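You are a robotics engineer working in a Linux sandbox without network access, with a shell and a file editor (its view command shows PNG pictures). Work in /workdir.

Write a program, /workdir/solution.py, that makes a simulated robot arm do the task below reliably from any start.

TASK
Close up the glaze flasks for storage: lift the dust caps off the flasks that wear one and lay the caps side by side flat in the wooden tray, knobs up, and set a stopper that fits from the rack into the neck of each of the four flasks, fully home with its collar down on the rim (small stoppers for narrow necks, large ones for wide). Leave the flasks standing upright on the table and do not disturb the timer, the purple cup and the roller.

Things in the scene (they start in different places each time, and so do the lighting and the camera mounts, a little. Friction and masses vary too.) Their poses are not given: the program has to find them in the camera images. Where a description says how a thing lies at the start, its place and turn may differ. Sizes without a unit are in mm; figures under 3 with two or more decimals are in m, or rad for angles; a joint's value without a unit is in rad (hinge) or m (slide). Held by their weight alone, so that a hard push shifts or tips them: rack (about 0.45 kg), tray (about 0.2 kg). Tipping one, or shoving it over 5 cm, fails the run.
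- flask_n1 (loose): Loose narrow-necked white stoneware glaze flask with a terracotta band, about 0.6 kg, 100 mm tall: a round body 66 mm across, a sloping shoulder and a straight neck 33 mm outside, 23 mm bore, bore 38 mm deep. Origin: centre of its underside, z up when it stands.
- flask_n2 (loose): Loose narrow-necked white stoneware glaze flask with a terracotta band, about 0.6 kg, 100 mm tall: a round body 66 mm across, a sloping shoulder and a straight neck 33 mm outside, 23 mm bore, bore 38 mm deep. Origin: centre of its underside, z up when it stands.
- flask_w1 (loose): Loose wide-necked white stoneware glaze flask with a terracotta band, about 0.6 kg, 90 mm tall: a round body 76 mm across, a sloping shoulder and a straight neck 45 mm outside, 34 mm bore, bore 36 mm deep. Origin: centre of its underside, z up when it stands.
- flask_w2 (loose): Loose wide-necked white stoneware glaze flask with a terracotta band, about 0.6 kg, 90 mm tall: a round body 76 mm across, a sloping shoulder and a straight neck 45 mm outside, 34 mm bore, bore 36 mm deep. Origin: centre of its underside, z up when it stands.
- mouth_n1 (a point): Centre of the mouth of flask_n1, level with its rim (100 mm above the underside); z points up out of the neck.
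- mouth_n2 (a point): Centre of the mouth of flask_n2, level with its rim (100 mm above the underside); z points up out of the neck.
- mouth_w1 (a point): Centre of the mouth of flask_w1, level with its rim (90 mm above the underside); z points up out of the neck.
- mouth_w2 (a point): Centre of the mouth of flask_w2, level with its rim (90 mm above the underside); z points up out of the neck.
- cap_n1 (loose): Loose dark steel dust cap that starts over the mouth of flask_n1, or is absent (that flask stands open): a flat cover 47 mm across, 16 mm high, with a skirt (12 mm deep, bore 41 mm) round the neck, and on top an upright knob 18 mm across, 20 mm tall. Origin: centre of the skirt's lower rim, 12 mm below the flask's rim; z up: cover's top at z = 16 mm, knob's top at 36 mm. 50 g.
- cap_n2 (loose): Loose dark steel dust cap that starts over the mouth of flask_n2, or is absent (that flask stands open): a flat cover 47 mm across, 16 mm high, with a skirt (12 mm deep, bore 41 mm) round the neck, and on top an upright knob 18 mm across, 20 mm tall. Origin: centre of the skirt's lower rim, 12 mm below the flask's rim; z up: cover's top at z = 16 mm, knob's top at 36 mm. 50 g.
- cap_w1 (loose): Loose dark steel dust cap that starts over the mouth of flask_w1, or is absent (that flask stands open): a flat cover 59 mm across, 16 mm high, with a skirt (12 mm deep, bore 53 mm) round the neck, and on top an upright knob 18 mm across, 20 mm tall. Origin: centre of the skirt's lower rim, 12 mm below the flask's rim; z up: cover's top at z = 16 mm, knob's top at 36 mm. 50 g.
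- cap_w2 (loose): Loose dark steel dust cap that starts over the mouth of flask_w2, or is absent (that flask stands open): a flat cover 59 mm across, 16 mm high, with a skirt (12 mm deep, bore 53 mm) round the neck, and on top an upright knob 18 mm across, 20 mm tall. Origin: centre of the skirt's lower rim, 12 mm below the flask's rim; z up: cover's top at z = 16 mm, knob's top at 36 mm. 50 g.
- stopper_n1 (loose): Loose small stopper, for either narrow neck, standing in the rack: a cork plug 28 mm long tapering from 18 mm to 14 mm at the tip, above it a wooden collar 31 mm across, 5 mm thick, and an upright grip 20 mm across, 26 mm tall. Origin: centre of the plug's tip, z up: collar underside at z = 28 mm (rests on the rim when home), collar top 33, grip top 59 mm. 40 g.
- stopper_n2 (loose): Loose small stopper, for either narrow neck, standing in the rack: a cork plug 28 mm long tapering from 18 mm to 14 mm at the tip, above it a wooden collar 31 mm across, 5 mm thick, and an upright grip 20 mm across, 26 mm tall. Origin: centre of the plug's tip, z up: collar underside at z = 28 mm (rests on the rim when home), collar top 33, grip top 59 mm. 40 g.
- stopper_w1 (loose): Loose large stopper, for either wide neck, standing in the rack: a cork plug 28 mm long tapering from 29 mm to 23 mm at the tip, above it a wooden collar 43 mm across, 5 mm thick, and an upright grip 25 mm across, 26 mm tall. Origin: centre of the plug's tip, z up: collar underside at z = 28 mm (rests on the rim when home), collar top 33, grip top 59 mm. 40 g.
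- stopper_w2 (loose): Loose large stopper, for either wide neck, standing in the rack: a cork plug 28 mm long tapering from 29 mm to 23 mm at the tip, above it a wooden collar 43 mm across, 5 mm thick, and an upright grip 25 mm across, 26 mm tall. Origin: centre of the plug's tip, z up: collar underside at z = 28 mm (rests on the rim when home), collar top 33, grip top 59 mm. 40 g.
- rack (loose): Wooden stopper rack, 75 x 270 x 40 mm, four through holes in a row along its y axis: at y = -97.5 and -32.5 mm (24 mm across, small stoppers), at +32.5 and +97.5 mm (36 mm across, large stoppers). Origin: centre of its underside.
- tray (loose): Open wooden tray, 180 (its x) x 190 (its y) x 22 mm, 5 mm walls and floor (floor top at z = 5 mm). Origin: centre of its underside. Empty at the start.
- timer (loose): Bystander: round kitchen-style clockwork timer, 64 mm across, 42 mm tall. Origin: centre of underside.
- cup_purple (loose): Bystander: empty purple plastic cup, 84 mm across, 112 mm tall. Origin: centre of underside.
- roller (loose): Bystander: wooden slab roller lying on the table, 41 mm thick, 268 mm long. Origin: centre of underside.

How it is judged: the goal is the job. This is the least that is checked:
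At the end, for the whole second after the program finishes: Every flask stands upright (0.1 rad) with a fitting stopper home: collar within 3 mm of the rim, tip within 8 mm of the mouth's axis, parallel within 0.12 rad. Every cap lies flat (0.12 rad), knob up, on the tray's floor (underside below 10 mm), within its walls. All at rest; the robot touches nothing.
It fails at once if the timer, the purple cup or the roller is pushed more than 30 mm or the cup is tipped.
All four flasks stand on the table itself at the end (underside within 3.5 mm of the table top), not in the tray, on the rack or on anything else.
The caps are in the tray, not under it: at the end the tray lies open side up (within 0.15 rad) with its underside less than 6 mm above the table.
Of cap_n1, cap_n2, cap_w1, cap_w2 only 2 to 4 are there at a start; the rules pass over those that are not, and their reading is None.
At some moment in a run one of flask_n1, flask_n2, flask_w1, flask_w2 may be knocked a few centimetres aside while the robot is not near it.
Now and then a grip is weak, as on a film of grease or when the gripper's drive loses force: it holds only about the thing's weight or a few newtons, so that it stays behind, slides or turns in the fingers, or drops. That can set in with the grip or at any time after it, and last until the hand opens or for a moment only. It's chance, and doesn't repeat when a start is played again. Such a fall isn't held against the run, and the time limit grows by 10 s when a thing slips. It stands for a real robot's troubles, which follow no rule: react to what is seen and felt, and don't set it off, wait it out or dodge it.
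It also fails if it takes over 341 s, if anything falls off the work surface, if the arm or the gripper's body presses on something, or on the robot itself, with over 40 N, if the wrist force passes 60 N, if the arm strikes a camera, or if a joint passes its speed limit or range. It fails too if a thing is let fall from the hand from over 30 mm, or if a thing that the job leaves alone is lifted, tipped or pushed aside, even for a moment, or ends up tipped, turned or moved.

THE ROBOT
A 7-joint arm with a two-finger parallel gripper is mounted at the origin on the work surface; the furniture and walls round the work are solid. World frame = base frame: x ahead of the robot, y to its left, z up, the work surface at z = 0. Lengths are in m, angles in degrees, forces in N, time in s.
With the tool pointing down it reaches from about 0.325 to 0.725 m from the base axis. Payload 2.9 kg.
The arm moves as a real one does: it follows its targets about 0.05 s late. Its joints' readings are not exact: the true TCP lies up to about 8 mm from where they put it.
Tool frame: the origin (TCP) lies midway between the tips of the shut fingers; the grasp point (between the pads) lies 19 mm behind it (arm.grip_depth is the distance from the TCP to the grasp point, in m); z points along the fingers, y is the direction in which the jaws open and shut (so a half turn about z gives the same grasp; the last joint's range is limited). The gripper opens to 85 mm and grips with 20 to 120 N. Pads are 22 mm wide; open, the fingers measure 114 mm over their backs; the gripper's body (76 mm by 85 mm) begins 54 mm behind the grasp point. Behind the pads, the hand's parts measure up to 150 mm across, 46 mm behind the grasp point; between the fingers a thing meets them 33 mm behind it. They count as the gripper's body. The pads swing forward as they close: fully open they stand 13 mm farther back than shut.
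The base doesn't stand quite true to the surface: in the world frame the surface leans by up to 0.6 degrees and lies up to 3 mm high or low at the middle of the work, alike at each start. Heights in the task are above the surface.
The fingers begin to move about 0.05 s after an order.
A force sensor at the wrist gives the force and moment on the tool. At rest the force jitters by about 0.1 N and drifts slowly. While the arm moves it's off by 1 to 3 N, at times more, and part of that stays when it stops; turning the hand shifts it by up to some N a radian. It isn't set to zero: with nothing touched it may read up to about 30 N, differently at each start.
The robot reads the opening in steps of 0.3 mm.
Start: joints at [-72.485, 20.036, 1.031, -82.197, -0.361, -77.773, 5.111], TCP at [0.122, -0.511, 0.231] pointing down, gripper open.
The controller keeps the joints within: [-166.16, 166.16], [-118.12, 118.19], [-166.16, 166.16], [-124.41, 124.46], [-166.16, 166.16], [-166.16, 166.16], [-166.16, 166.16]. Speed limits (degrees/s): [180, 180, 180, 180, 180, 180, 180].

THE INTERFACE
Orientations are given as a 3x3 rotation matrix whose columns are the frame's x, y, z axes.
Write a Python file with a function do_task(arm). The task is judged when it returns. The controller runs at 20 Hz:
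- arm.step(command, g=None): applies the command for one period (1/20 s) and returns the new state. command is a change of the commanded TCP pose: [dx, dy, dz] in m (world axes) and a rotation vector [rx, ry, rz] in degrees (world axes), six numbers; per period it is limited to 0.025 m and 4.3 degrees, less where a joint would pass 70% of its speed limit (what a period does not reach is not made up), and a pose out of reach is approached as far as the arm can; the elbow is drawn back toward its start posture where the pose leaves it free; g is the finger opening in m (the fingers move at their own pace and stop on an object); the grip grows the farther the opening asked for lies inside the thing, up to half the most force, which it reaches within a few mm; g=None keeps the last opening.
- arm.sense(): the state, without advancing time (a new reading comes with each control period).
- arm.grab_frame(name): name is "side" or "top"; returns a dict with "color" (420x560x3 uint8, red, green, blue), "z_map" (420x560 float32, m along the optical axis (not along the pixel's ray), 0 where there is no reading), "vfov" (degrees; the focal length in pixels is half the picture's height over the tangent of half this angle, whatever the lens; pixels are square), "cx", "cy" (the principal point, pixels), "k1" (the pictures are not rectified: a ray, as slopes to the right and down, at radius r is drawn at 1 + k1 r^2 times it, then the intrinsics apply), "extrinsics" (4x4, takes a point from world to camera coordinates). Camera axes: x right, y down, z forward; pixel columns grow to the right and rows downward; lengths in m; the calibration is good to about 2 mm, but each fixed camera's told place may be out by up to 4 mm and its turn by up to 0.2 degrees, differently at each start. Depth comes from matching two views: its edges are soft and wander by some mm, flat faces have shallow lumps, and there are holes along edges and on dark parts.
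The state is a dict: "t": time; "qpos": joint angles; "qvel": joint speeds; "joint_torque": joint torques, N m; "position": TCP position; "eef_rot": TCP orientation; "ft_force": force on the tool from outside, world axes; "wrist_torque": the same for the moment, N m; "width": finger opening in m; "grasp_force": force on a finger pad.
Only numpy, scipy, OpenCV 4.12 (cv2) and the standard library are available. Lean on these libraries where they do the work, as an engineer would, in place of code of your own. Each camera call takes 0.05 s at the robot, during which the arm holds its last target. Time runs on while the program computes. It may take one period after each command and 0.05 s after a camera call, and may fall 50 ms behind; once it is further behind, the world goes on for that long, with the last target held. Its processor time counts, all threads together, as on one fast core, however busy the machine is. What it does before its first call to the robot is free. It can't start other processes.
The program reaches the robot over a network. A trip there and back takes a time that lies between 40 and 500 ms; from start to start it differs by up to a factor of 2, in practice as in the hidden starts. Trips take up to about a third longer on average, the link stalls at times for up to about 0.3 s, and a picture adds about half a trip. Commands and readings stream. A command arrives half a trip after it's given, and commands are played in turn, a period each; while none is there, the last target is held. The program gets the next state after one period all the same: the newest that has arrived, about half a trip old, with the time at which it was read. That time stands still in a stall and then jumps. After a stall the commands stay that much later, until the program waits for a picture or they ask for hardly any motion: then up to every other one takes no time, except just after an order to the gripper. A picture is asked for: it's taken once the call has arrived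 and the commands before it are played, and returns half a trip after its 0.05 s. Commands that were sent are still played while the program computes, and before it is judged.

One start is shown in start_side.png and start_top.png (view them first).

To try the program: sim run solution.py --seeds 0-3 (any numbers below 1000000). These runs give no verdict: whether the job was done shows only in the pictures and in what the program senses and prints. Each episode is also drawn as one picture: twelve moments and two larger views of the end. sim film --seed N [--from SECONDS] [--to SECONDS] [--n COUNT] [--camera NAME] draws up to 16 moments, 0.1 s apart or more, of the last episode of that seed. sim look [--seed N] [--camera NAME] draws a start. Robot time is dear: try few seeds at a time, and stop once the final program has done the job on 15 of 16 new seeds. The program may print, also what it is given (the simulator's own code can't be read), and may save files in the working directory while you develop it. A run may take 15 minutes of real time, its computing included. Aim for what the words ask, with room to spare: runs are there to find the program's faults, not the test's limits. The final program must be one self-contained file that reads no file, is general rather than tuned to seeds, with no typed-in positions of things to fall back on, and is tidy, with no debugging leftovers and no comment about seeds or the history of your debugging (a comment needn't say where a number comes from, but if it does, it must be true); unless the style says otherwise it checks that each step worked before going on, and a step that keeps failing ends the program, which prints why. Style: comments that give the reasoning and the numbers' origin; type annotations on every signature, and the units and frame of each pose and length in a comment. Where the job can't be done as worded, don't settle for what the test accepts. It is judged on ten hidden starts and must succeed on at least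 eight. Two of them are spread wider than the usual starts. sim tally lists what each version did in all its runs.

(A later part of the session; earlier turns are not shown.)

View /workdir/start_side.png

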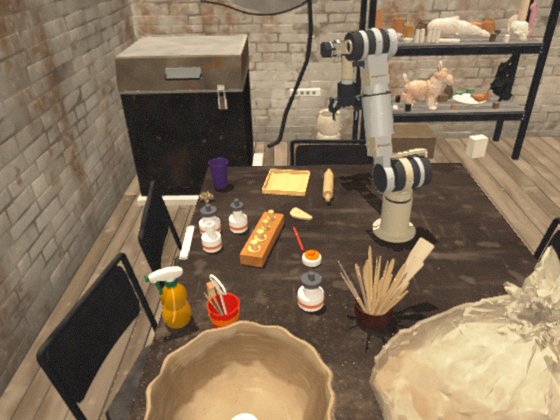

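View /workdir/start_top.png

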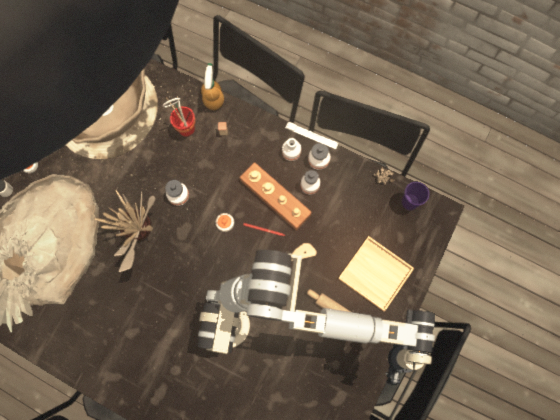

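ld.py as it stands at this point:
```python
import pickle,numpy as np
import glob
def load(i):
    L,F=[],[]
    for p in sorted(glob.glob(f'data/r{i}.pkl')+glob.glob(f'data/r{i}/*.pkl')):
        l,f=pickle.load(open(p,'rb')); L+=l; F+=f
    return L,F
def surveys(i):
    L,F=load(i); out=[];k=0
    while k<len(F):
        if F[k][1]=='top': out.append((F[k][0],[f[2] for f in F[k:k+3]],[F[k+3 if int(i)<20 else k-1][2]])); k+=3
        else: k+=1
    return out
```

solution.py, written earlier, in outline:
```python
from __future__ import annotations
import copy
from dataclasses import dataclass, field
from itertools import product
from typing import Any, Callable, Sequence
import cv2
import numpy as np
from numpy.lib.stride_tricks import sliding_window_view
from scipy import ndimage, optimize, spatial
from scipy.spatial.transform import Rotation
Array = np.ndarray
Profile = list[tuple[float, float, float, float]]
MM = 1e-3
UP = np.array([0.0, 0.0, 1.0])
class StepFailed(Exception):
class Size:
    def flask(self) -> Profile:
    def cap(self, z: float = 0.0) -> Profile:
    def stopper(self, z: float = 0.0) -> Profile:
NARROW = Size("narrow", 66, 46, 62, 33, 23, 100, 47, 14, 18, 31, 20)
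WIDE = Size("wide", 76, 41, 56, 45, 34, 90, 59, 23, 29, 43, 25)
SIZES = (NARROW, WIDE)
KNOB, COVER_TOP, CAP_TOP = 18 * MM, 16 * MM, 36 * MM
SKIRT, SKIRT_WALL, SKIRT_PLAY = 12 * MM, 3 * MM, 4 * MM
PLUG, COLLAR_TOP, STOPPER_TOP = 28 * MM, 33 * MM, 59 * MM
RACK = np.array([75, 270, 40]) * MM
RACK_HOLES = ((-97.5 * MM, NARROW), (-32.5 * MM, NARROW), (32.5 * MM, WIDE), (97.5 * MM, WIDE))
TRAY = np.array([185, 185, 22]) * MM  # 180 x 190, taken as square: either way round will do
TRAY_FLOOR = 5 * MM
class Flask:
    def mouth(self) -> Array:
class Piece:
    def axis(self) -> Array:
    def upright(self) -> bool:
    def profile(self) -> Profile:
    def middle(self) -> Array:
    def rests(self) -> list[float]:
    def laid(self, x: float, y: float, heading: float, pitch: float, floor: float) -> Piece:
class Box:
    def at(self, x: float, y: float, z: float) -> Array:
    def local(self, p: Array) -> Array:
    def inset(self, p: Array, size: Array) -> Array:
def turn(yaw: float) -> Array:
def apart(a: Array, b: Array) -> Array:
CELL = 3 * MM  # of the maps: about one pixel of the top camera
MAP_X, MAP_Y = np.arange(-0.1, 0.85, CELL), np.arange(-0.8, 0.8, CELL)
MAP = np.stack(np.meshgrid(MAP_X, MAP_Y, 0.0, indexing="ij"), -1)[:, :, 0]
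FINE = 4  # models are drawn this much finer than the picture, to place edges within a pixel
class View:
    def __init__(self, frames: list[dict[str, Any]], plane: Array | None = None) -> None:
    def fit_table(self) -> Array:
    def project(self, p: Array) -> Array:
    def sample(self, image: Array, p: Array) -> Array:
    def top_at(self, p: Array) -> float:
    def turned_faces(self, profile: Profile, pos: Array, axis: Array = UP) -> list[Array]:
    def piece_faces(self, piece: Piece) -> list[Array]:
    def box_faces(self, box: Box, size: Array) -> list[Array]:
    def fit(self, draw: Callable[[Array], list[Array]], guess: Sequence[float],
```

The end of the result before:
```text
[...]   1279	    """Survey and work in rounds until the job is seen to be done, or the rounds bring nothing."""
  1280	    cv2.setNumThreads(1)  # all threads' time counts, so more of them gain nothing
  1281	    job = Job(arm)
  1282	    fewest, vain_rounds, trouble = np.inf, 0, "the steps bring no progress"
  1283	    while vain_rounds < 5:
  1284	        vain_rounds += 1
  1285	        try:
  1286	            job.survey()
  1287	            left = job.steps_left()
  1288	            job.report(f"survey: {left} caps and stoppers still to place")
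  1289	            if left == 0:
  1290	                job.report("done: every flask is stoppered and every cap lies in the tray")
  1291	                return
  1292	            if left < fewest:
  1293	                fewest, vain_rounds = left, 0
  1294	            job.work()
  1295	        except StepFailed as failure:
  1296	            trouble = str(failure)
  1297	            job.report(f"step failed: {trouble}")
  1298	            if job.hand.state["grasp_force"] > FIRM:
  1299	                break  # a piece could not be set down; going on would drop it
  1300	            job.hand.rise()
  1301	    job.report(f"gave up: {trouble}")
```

```bash
cd /workdir && cat > t10.py <<'E'
import sys
from solution import *
from ld import surveys
ims=[]
for i in range(20,44):
    t,top,side=surveys(i)[0]
    v=View(top); rack,tray=find_rack_and_tray(v)
    ways=(rack,Box(rack.pos,rack.yaw+np.pi))
    ways=sorted(ways,key=lambda w:-np.cos(w.yaw))
    out=[]
    for w in ways:
        o=[]
        for y,size in RACK_HOLES:
            seat=w.at(0,y,RACK[2]-PLUG)
            xy,m,c=v.fit(lambda q: v.turned_faces(size.stopper()[1:], np.r_[q, seat[2]]), seat[:2], (MM, MM),seat + 0.043 * UP, 0.028)
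            pos=np.r_[xy,seat[2]]
            o.append(f'{m:4.0f} {v.top_at(pos+COLLAR_TOP*UP)*1e3:.0f} {c[-1,2]-c[0,2]:3.0f} {apart(pos,seat)*1e3:.0f}')
        out.append(' ; '.join(o))
    print(i,' || '.join(out))
    w=ways[0]
    g=np.array([[w.at(x,y,0.043) for y in np.arange(-.15,.15,.0006)] for x in np.arange(-.05,.05,.0006)])
    im=v.sample(v.color,g).astype(np.uint8)[...,::-1].copy(); cv2.putText(im,str(i),(2,15),0,.6,(0,0,255),2); ims.append(im)
cv2.imwrite('x.png',np.vstack([np.hstack(ims[k:k+3]) for k in range(0,24,3)]))
E
OMP_NUM_THREADS=1 python3 t10.py
```

View /workdir/x.png

```text
20  108 63  62 2 ;  109 65  59 3 ;  121 70  72 0 ;  107 63  73 1 ||  166 63  70 3 ;  193 70  64 3 ;  149 65  44 0 ;  143 63  46 1
21   87 64  67 0 ;   92 67  66 0 ;   71 66  68 1 ;   78 64  74 2 ||  125 63  77 1 ;  116 66  71 2 ;  102 66  50 5 ;   94 64  50 4
22   60 66  77 0 ;   64 62  71 0 ;   75 62  56 1 ;   74 70  58 1 ||  147 70  54 3 ;  137 62  53 3 ;  107 62  51 1 ;  115 66  55 1
23   87 58  96 1 ;   68 66  95 1 ;   58 67  94 1 ;   63 67  99 1 ||  175 66  96 2 ;  175 66  94 1 ;   94 66  78 3 ;  104 58  76 5
24   70 62  61 1 ;   64 61  59 1 ;   56 70  70 1 ;   65 66  69 1 ||  159 66  69 2 ;  150 69  68 2 ;   86 61  47 4 ;   88 62  47 5
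25   60 61  62 1 ;   49 66  64 0 ;   59 70  69 1 ;   50 66  73 1 ||  118 66  72 2 ;  115 70  69 3 ;   93 66  43 3 ;  102 61  42 2
26  132 59  76 1 ;  134 60  75 1 ;  168 63  76 2 ;  202 64  80 1 ||  215 64  83 2 ;  190 63  77 4 ;  137 60  63 4 ;  133 59  66 4
27   54 64  74 2 ;   58 62  74 1 ;   79 64  71 1 ;  101 66  70 1 ||  195 65  70 3 ;  176 64  71 3 ;  122 62  60 4 ;  134 64  57 1
28  115 58  68 0 ;  109 65  72 0 ;  116 69  72 1 ;  132 67  76 1 ||  249 67  72 3 ;  218 69  71 3 ;  151 65  54 0 ;  124 58  53 4
29   49 60  90 2 ;   57 62  95 0 ;   64 66  96 1 ;   76 64  99 1 ||  219 63  98 1 ;  214 66  94 2 ;   92 62  77 3 ;   91 60  72 3
30  186 67  65 1 ;  151 59  68 1 ;  160 67  72 1 ;  152 67  65 1 ||  249 67  70 2 ;  252 67  77 0 ;  192 59  57 2 ;  217 66  56 4
31   51 64  38 2 ;  147 64  66 3 ;  146 68  61 4 ;  162 65  68 3 ||  190 65  67 2 ;  167 68  64 2 ;  157 64  65 5 ;   77 64  36 4
32  174 58  49 1 ;  143 60  53 2 ;  130 66  76 1 ;  137 65  77 0 ||  205 65  80 4 ;  207 66  81 2 ;  167 61  38 3 ;  189 58  36 2
33   56 61  71 1 ;   37 61  74 1 ;   44 71  82 1 ;   41 67  75 1 ||  118 66  74 2 ;  132 71  80 1 ;   67 62  63 4 ;   70 61  63 3
34   33 61  55 1 ;   49 65  57 0 ;   48 66  61 1 ;   63 64  66 2 ||  102 64  68 1 ;   98 66  61 2 ;   82 65  43 2 ;   72 61  43 3
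35   46 64  79 2 ;   50 61  74 1 ;   53 67  99 1 ;   58 72  98 1 ||  169 72  97 3 ;  166 66  96 2 ;   98 61  56 2 ;  102 64  66 2
36   58 60  45 2 ;   51 61  44 1 ;   62 70  63 1 ;   59 68  66 2 ||  120 68  65 1 ;  112 70  65 1 ;   92 61  32 0 ;   97 61  31 3
37  154 64  53 4 ;  112 62  54 3 ;  252 70  51 9 ;   21 70  35 4 ||   82 70  33 3 ;  318 70  50 9 ;  122 62  51 4 ;  177 65  48 5
38   67 64  40 1 ;   55 63  42 2 ;   62 66  49 1 ;   71 68  54 1 ||  117 68  58 3 ;  102 66  54 1 ;   86 63  27 4 ;   93 64  24 4
39   56 61  91 1 ;   50 65  82 1 ;   56 69  85 1 ;   55 65  88 1 ||  178 65  87 2 ;  154 69  85 2 ;  110 64  67 4 ;  104 61  77 2
40   51 62  74 0 ;   45 63  74 1 ;   60 68  93 2 ;   53 65  92 1 ||  170 64  89 1 ;  175 68  89 0 ;  107 63  56 0 ;   93 62  60 3
41   67 63  70 1 ;   76 64  67 3 ;  106 69  76 1 ;  105 66  72 1 ||  159 66  75 4 ;  150 69  75 1 ;   80 63  54 4 ;   83 62  58 4
42   55 62  58 3 ;   52 61  59 2 ;   72 69  62 1 ;   77 68  59 1 ||  153 68  59 2 ;  144 69  59 4 ;   97 61  42 1 ;   98 61  42 2
43  198 62  65 2 ;  155 63  68 3 ;  144 65  73 1 ;  181 66  71 1 ||  250 66  78 2 ;  184 65  82 3 ;  186 64  47 0 ;  210 62  43 1
```

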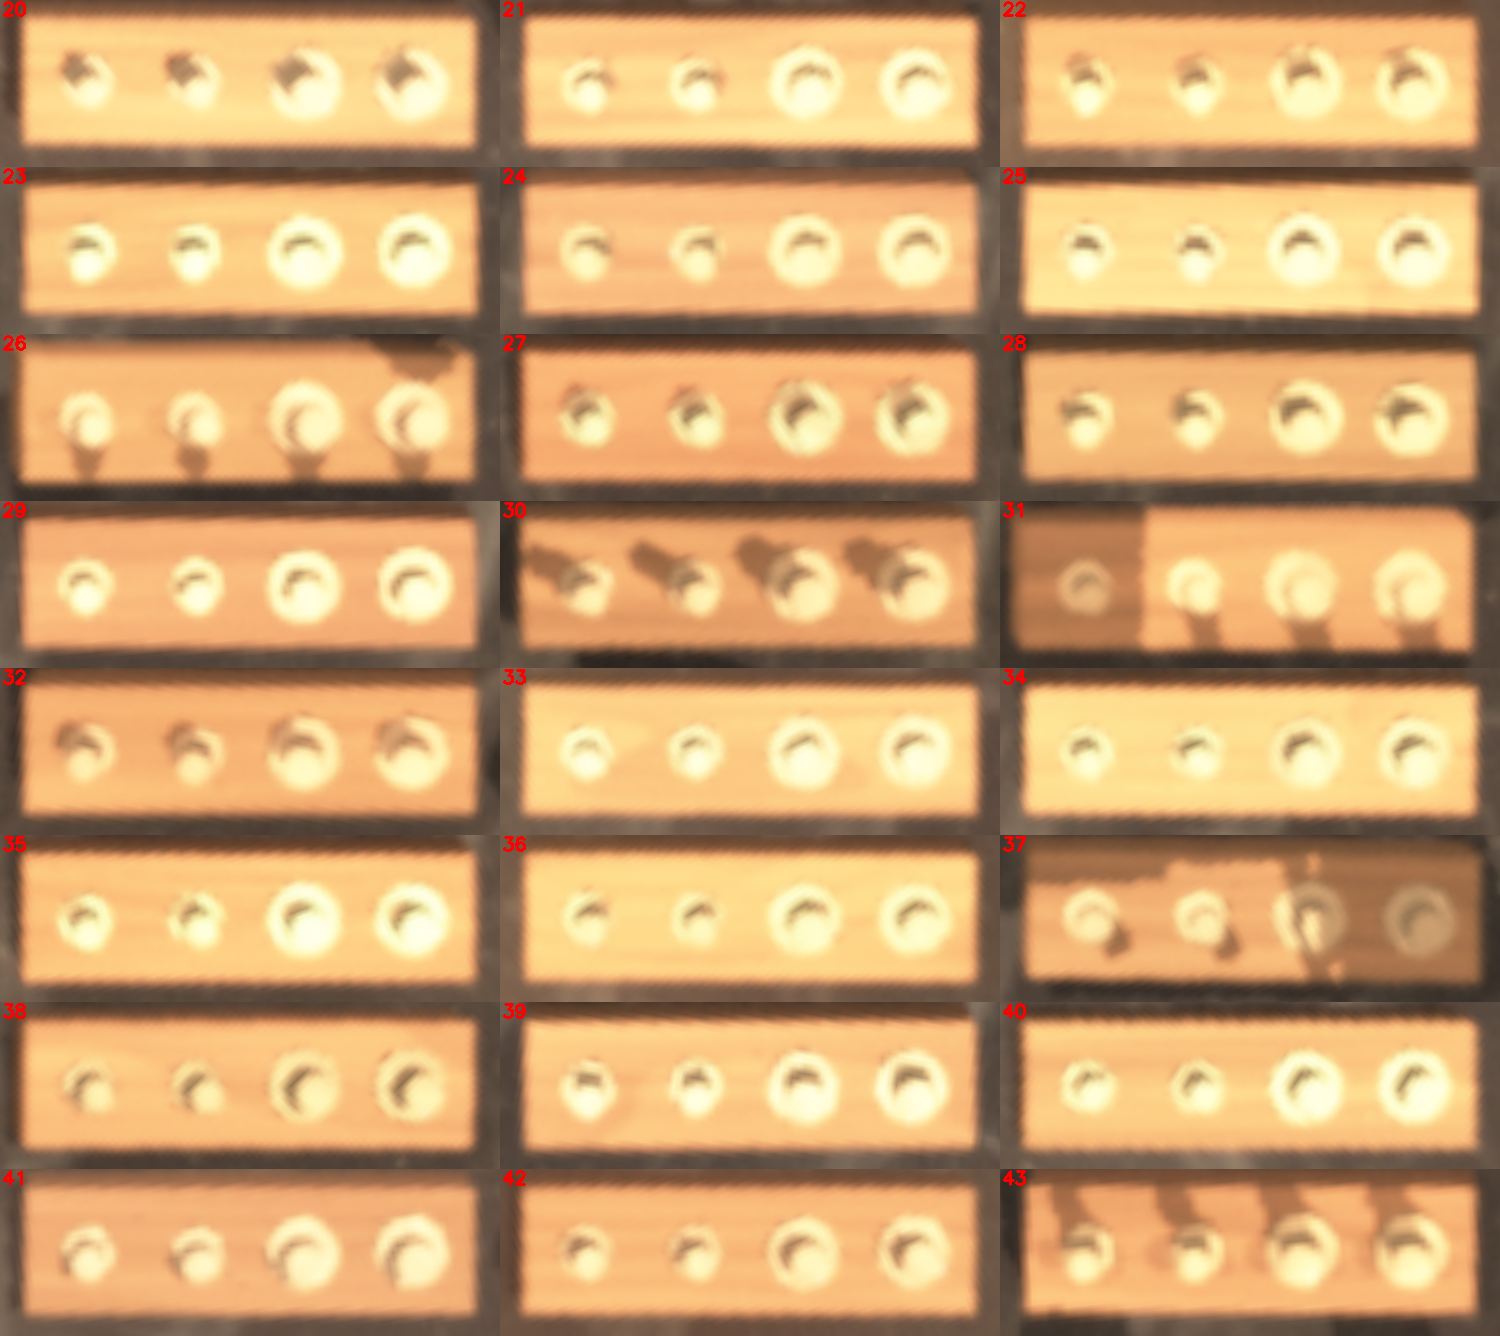

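```bash
cd /workdir && cat > t11.py <<'E'
from solution import *
from ld import surveys
rows=[]
for i in (31,37,30):
    t,top,side=surveys(i)[0]
    v=View(top); c=v.color
    r=np.clip((c[...,2]+1)/(c[...,0]+1)*400-150,0,255).astype(np.uint8)
    print(i,v.bright)
    rows.append(np.hstack([c.astype(np.uint8)[...,::-1],cv2.cvtColor(r,cv2.COLOR_GRAY2BGR),side[0]['color'][...,::-1]]))
cv2.imwrite('x.png',np.vstack(rows))
E
OMP_NUM_THREADS=1 python3 t11.py
```

View /workdir/x.png

```text
31 168.0
37 170.1666717529297
30 166.3333282470703
```

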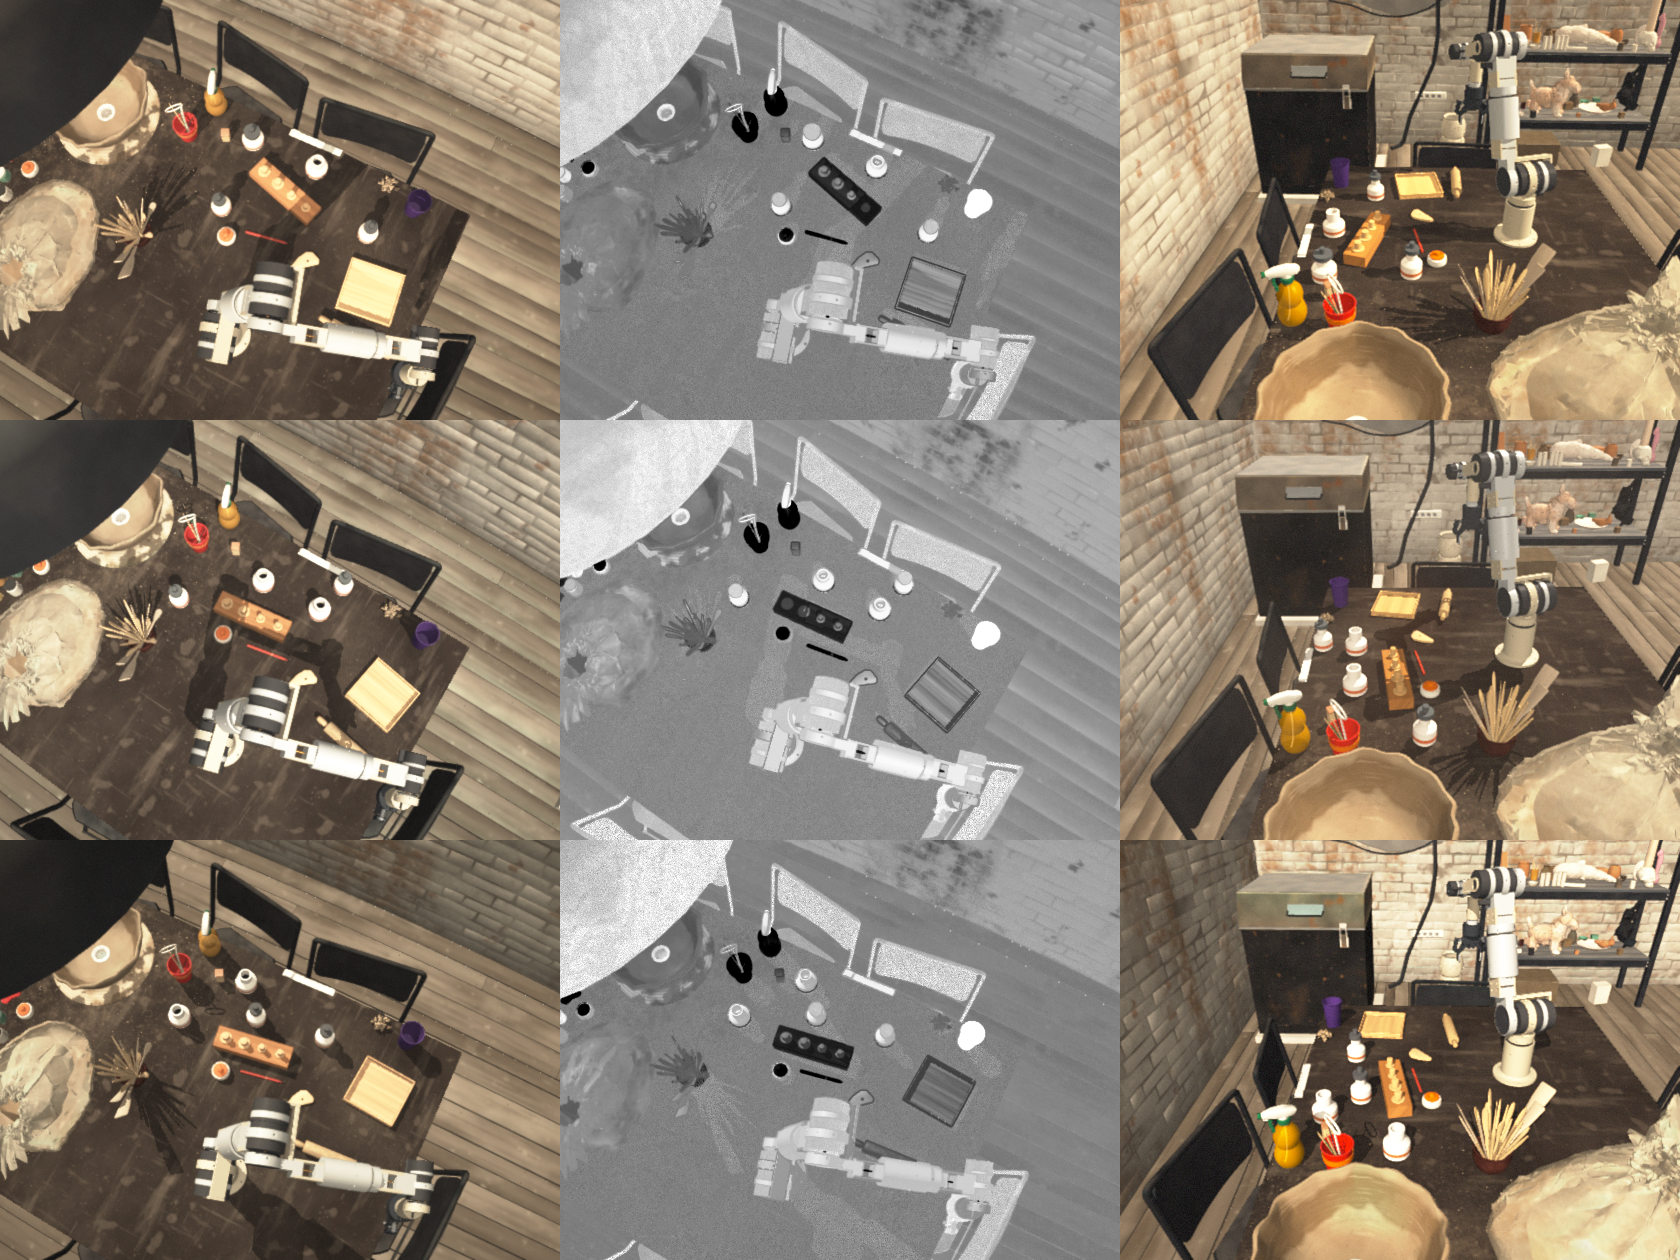

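```bash
cd /workdir && cat > t12.py <<'E'
from solution import *
from ld import surveys
I=lambda c:'/'.join(f'{x:.0f}' for x in c)
def one(tag,top):
    v=View(top); rack,tray=find_rack_and_tray(v)
    if np.cos(rack.yaw)<0: rack.yaw+=np.pi
    fl=find_flasks(v,rack); o=[]
    S=lambda p:v.sample(v.color,np.array([[p]]))[0,0]
    for f in fl:
        if f.state=='open': continue
        beside=v.box_faces(rack,RACK); size=f.size
        prof=size.flask()+(size.cap(size.rim-12) if f.state=='capped' else size.stopper(size.rim-28)[1:])
        _,_,c=v.fit(lambda q: beside + v.turned_faces(prof, np.r_[q, 0]),f.pos[:2],(MM,MM),f.pos+.06*UP,.052)
        o.append(f.state[0]+' sh'+I(c[9])+' top'+I(c[-1])+' cov'+I(c[-3]))
    print(tag,round(v.bright),'rack',I(S(rack.at(0,0,.04))),I(S(rack.at(0,.125,.04))),'st',I(S(rack.at(0,.0975,.071))),I(S(rack.at(0,-.0975,.071))),'tray',I(S(tray.at(0,0,.005))),'|',' | '.join(o))
for i in range(20,44): one(i,surveys(i)[0][1])
for i in (0,1,2,3,4,10,11,12):
    try: one(f'L{i}',surveys(i)[-1][1])
    except Exception as e: print(i,repr(e))
E
OMP_NUM_THREADS=1 python3 t12.py
```

```text
20 174 rack 254/215/142 254/219/145 st 255/254/222 255/252/212 tray 255/253/217 | c sh213/196/180 top156/153/143 cov160/157/146 | c sh212/195/178 top156/152/142 cov159/156/145 | c sh219/202/185 top160/156/145 cov161/155/144 | c sh226/210/194 top161/156/144 cov161/154/142
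21 174 rack 254/217/142 254/212/140 st 255/254/223 255/254/223 tray 255/253/218 | c sh259/257/252 top147/142/133 cov148/142/134 | c sh257/253/246 top144/139/131 cov150/144/135
22 181 rack 254/212/136 253/205/133 st 255/252/197 255/255/220 tray 255/252/200 | c sh248/235/205 top179/170/150 cov179/170/149 | c sh245/231/199 top174/166/147 cov177/169/149 | c sh244/230/199 top176/168/148 cov173/164/144 | c sh247/234/204 top177/168/149 cov179/170/150
23 174 rack 253/208/134 252/204/132 st 255/255/232 255/255/236 tray 255/255/236 | c sh258/256/251 top150/147/140 cov153/151/144 | c sh257/255/249 top147/145/138 cov152/150/143
24 171 rack 253/199/135 252/197/132 st 255/251/202 255/248/193 tray 255/252/208 | c sh254/251/242 top153/148/145 cov150/145/142 | c sh257/256/248 top153/149/145 cov148/144/141 | c sh251/248/239 top153/148/145 cov150/146/143 | c sh249/245/233 top153/149/146 cov153/149/146
25 173 rack 255/229/152 255/231/155 st 255/254/223 255/254/221 tray 255/254/221 | c sh251/244/225 top167/162/151 cov177/172/160 | c sh241/233/210 top165/160/149 cov174/169/157
26 169 rack 250/190/122 250/191/123 st 255/250/199 255/251/203 tray 255/247/192 | c sh258/258/254 top131/124/119 cov125/118/113 | c sh257/257/254 top134/126/121 cov131/123/118 | c sh257/256/251 top134/127/122 cov126/119/114
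27 169 rack 247/175/113 251/186/122 st 254/246/188 254/251/202 tray 254/250/197 | c sh240/231/203 top143/137/132 cov144/137/131 | c sh239/229/202 top147/140/134 cov139/132/127
28 167 rack 249/193/125 246/187/120 st 255/251/197 255/252/201 tray 255/254/212 | c sh220/210/184 top157/154/146 cov159/155/147 | c sh242/237/218 top143/140/133 cov148/145/138 | c sh240/234/214 top151/148/141 cov149/145/138
29 172 rack 250/187/126 245/178/120 st 255/254/223 255/254/226 tray 255/254/222 | c sh257/254/239 top136/134/126 cov142/140/132 | c sh258/255/240 top136/135/127 cov146/144/135 | c sh256/253/237 top140/138/130 cov142/140/131 | c sh251/246/227 top140/139/130 cov143/141/133
30 166 rack 233/161/104 247/182/119 st 255/241/181 255/241/180 tray 253/228/162 | c sh249/243/227 top127/120/110 cov117/111/100 | c sh246/237/216 top127/121/110 cov116/110/100
31 168 rack 252/194/125 249/187/119 st 255/246/185 231/182/125 tray 255/245/182 | c sh259/258/254 top127/121/110 cov126/120/110 | c sh258/257/251 top128/122/112 cov125/119/108 | c sh257/256/252 top125/120/109 cov128/122/110
32 168 rack 248/183/119 252/194/126 st 255/250/197 255/238/175 tray 255/249/195 | c sh254/247/233 top135/129/118 cov134/127/116 | c sh246/233/211 top140/133/122 cov141/134/122 | c sh246/235/215 top138/131/120 cov139/132/121 | c sh255/248/235 top133/127/116 cov136/130/118
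33 176 rack 252/202/132 254/217/142 st 255/254/220 255/254/225 tray 255/253/214 | c sh261/260/251 top171/161/158 cov177/167/164 | c sh260/258/249 top172/161/158 cov177/166/163
34 174 rack 254/218/141 254/209/135 st 255/253/211 255/254/215 tray 255/254/221 | c sh260/258/250 top161/159/147 cov157/155/143 | c sh256/251/236 top159/158/146 cov158/158/145
35 174 rack 253/198/127 254/214/138 st 255/255/234 255/254/215 tray 255/255/226 | c sh258/253/239 top182/173/163 cov188/179/168 | c sh259/255/244 top182/173/163 cov186/177/166 | c sh257/253/239 top181/172/162 cov188/179/168 | c sh255/248/231 top184/175/165 cov190/181/170
36 177 rack 254/218/139 254/211/136 st 255/253/205 255/249/193 tray 255/254/214 | c sh253/250/229 top168/157/138 cov172/160/141 | c sh257/256/246 top167/160/142 cov171/164/146 | c sh257/256/244 top166/159/141 cov171/164/145
37 170 rack 246/183/119 178/127/86 st 203/158/110 254/237/175 tray 255/247/191 | c sh259/258/256 top135/132/122 cov139/136/126 | c sh256/255/252 top140/138/127 cov143/139/128
38 168 rack 249/183/118 253/200/130 st 254/245/183 254/242/178 tray 254/248/188 | c sh254/252/235 top144/136/130 cov148/140/134 | c sh250/247/228 top147/139/132 cov145/137/131
39 172 rack 253/204/134 250/190/125 st 255/254/222 255/254/226 tray 255/255/232 | c sh259/257/247 top160/155/150 cov168/164/158 | c sh252/248/234 top157/152/145 cov158/152/145 | c sh258/256/246 top162/158/152 cov168/164/159 | c sh253/249/235 top161/156/151 cov164/159/154
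40 174 rack 253/210/137 254/219/144 st 255/255/228 255/254/217 tray 255/255/232 | c sh261/258/248 top154/148/141 cov158/151/145 | c sh258/254/243 top153/147/140 cov157/151/144
41 173 rack 242/174/118 243/175/118 st 255/245/194 255/246/197 tray 255/252/215 | c sh258/256/253 top152/141/136 cov154/143/138 | c sh256/254/250 top153/144/140 cov155/146/142 | c sh251/246/239 top149/140/137 cov150/141/137
42 173 rack 247/182/118 250/192/126 st 255/245/190 255/246/191 tray 255/246/191 | c sh251/244/230 top145/137/126 cov152/144/133 | c sh242/228/208 top150/142/132 cov153/144/133
43 170 rack 240/166/108 250/186/122 st 255/250/195 255/250/197 tray 255/251/198 | c sh253/246/224 top143/135/127 cov128/119/112 | c sh252/244/222 top142/134/126 cov134/126/118 | c sh253/246/225 top143/135/127 cov133/125/117
L0 174 rack 254/209/140 253/204/136 st 255/251/212 255/252/214 tray 255/249/203 | c sh221/212/190 top165/159/149 cov168/162/151 | c sh234/227/207 top159/153/144 cov158/152/142
L1 172 rack 253/194/126 253/190/123 st 109/71/47 149/95/62 tray 255/253/202 | s sh259/257/248 top258/252/193 cov258/249/194 | s sh257/254/241 top262/254/193 cov260/250/192 | s sh259/256/242 top263/247/179 cov252/235/177 | s sh258/255/242 top268/253/184 cov258/233/164
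L2 175 rack 254/231/153 254/224/148 st 113/76/51 167/113/73 tray 255/252/205 | 
L3 173 rack 249/188/125 243/178/118 st 104/71/49 255/252/215 tray 255/253/221 | 
L4 173 rack 252/199/128 254/213/136 st 107/74/50 152/102/66 tray 255/254/223 | c sh249/244/230 top152/147/140 cov152/147/140
L10 176 rack 255/232/153 254/224/147 st 114/78/52 150/100/65 tray 255/252/205 | c sh258/256/244 top159/157/143 cov163/161/145 | s sh261/261/255 top264/260/204 cov269/268/208
L11 172 rack 249/188/125 243/177/118 st 105/73/50 145/99/67 tray 255/253/221 | c sh258/253/239 top140/136/129 cov144/139/133 | s sh259/256/246 top264/252/203 cov266/257/208
L12 173 rack 251/195/126 254/215/138 st 255/254/220 255/254/220 tray 255/254/221 | c sh236/225/203 top172/166/158 cov170/164/156 | c sh250/246/234 top152/147/140 cov151/145/138
```

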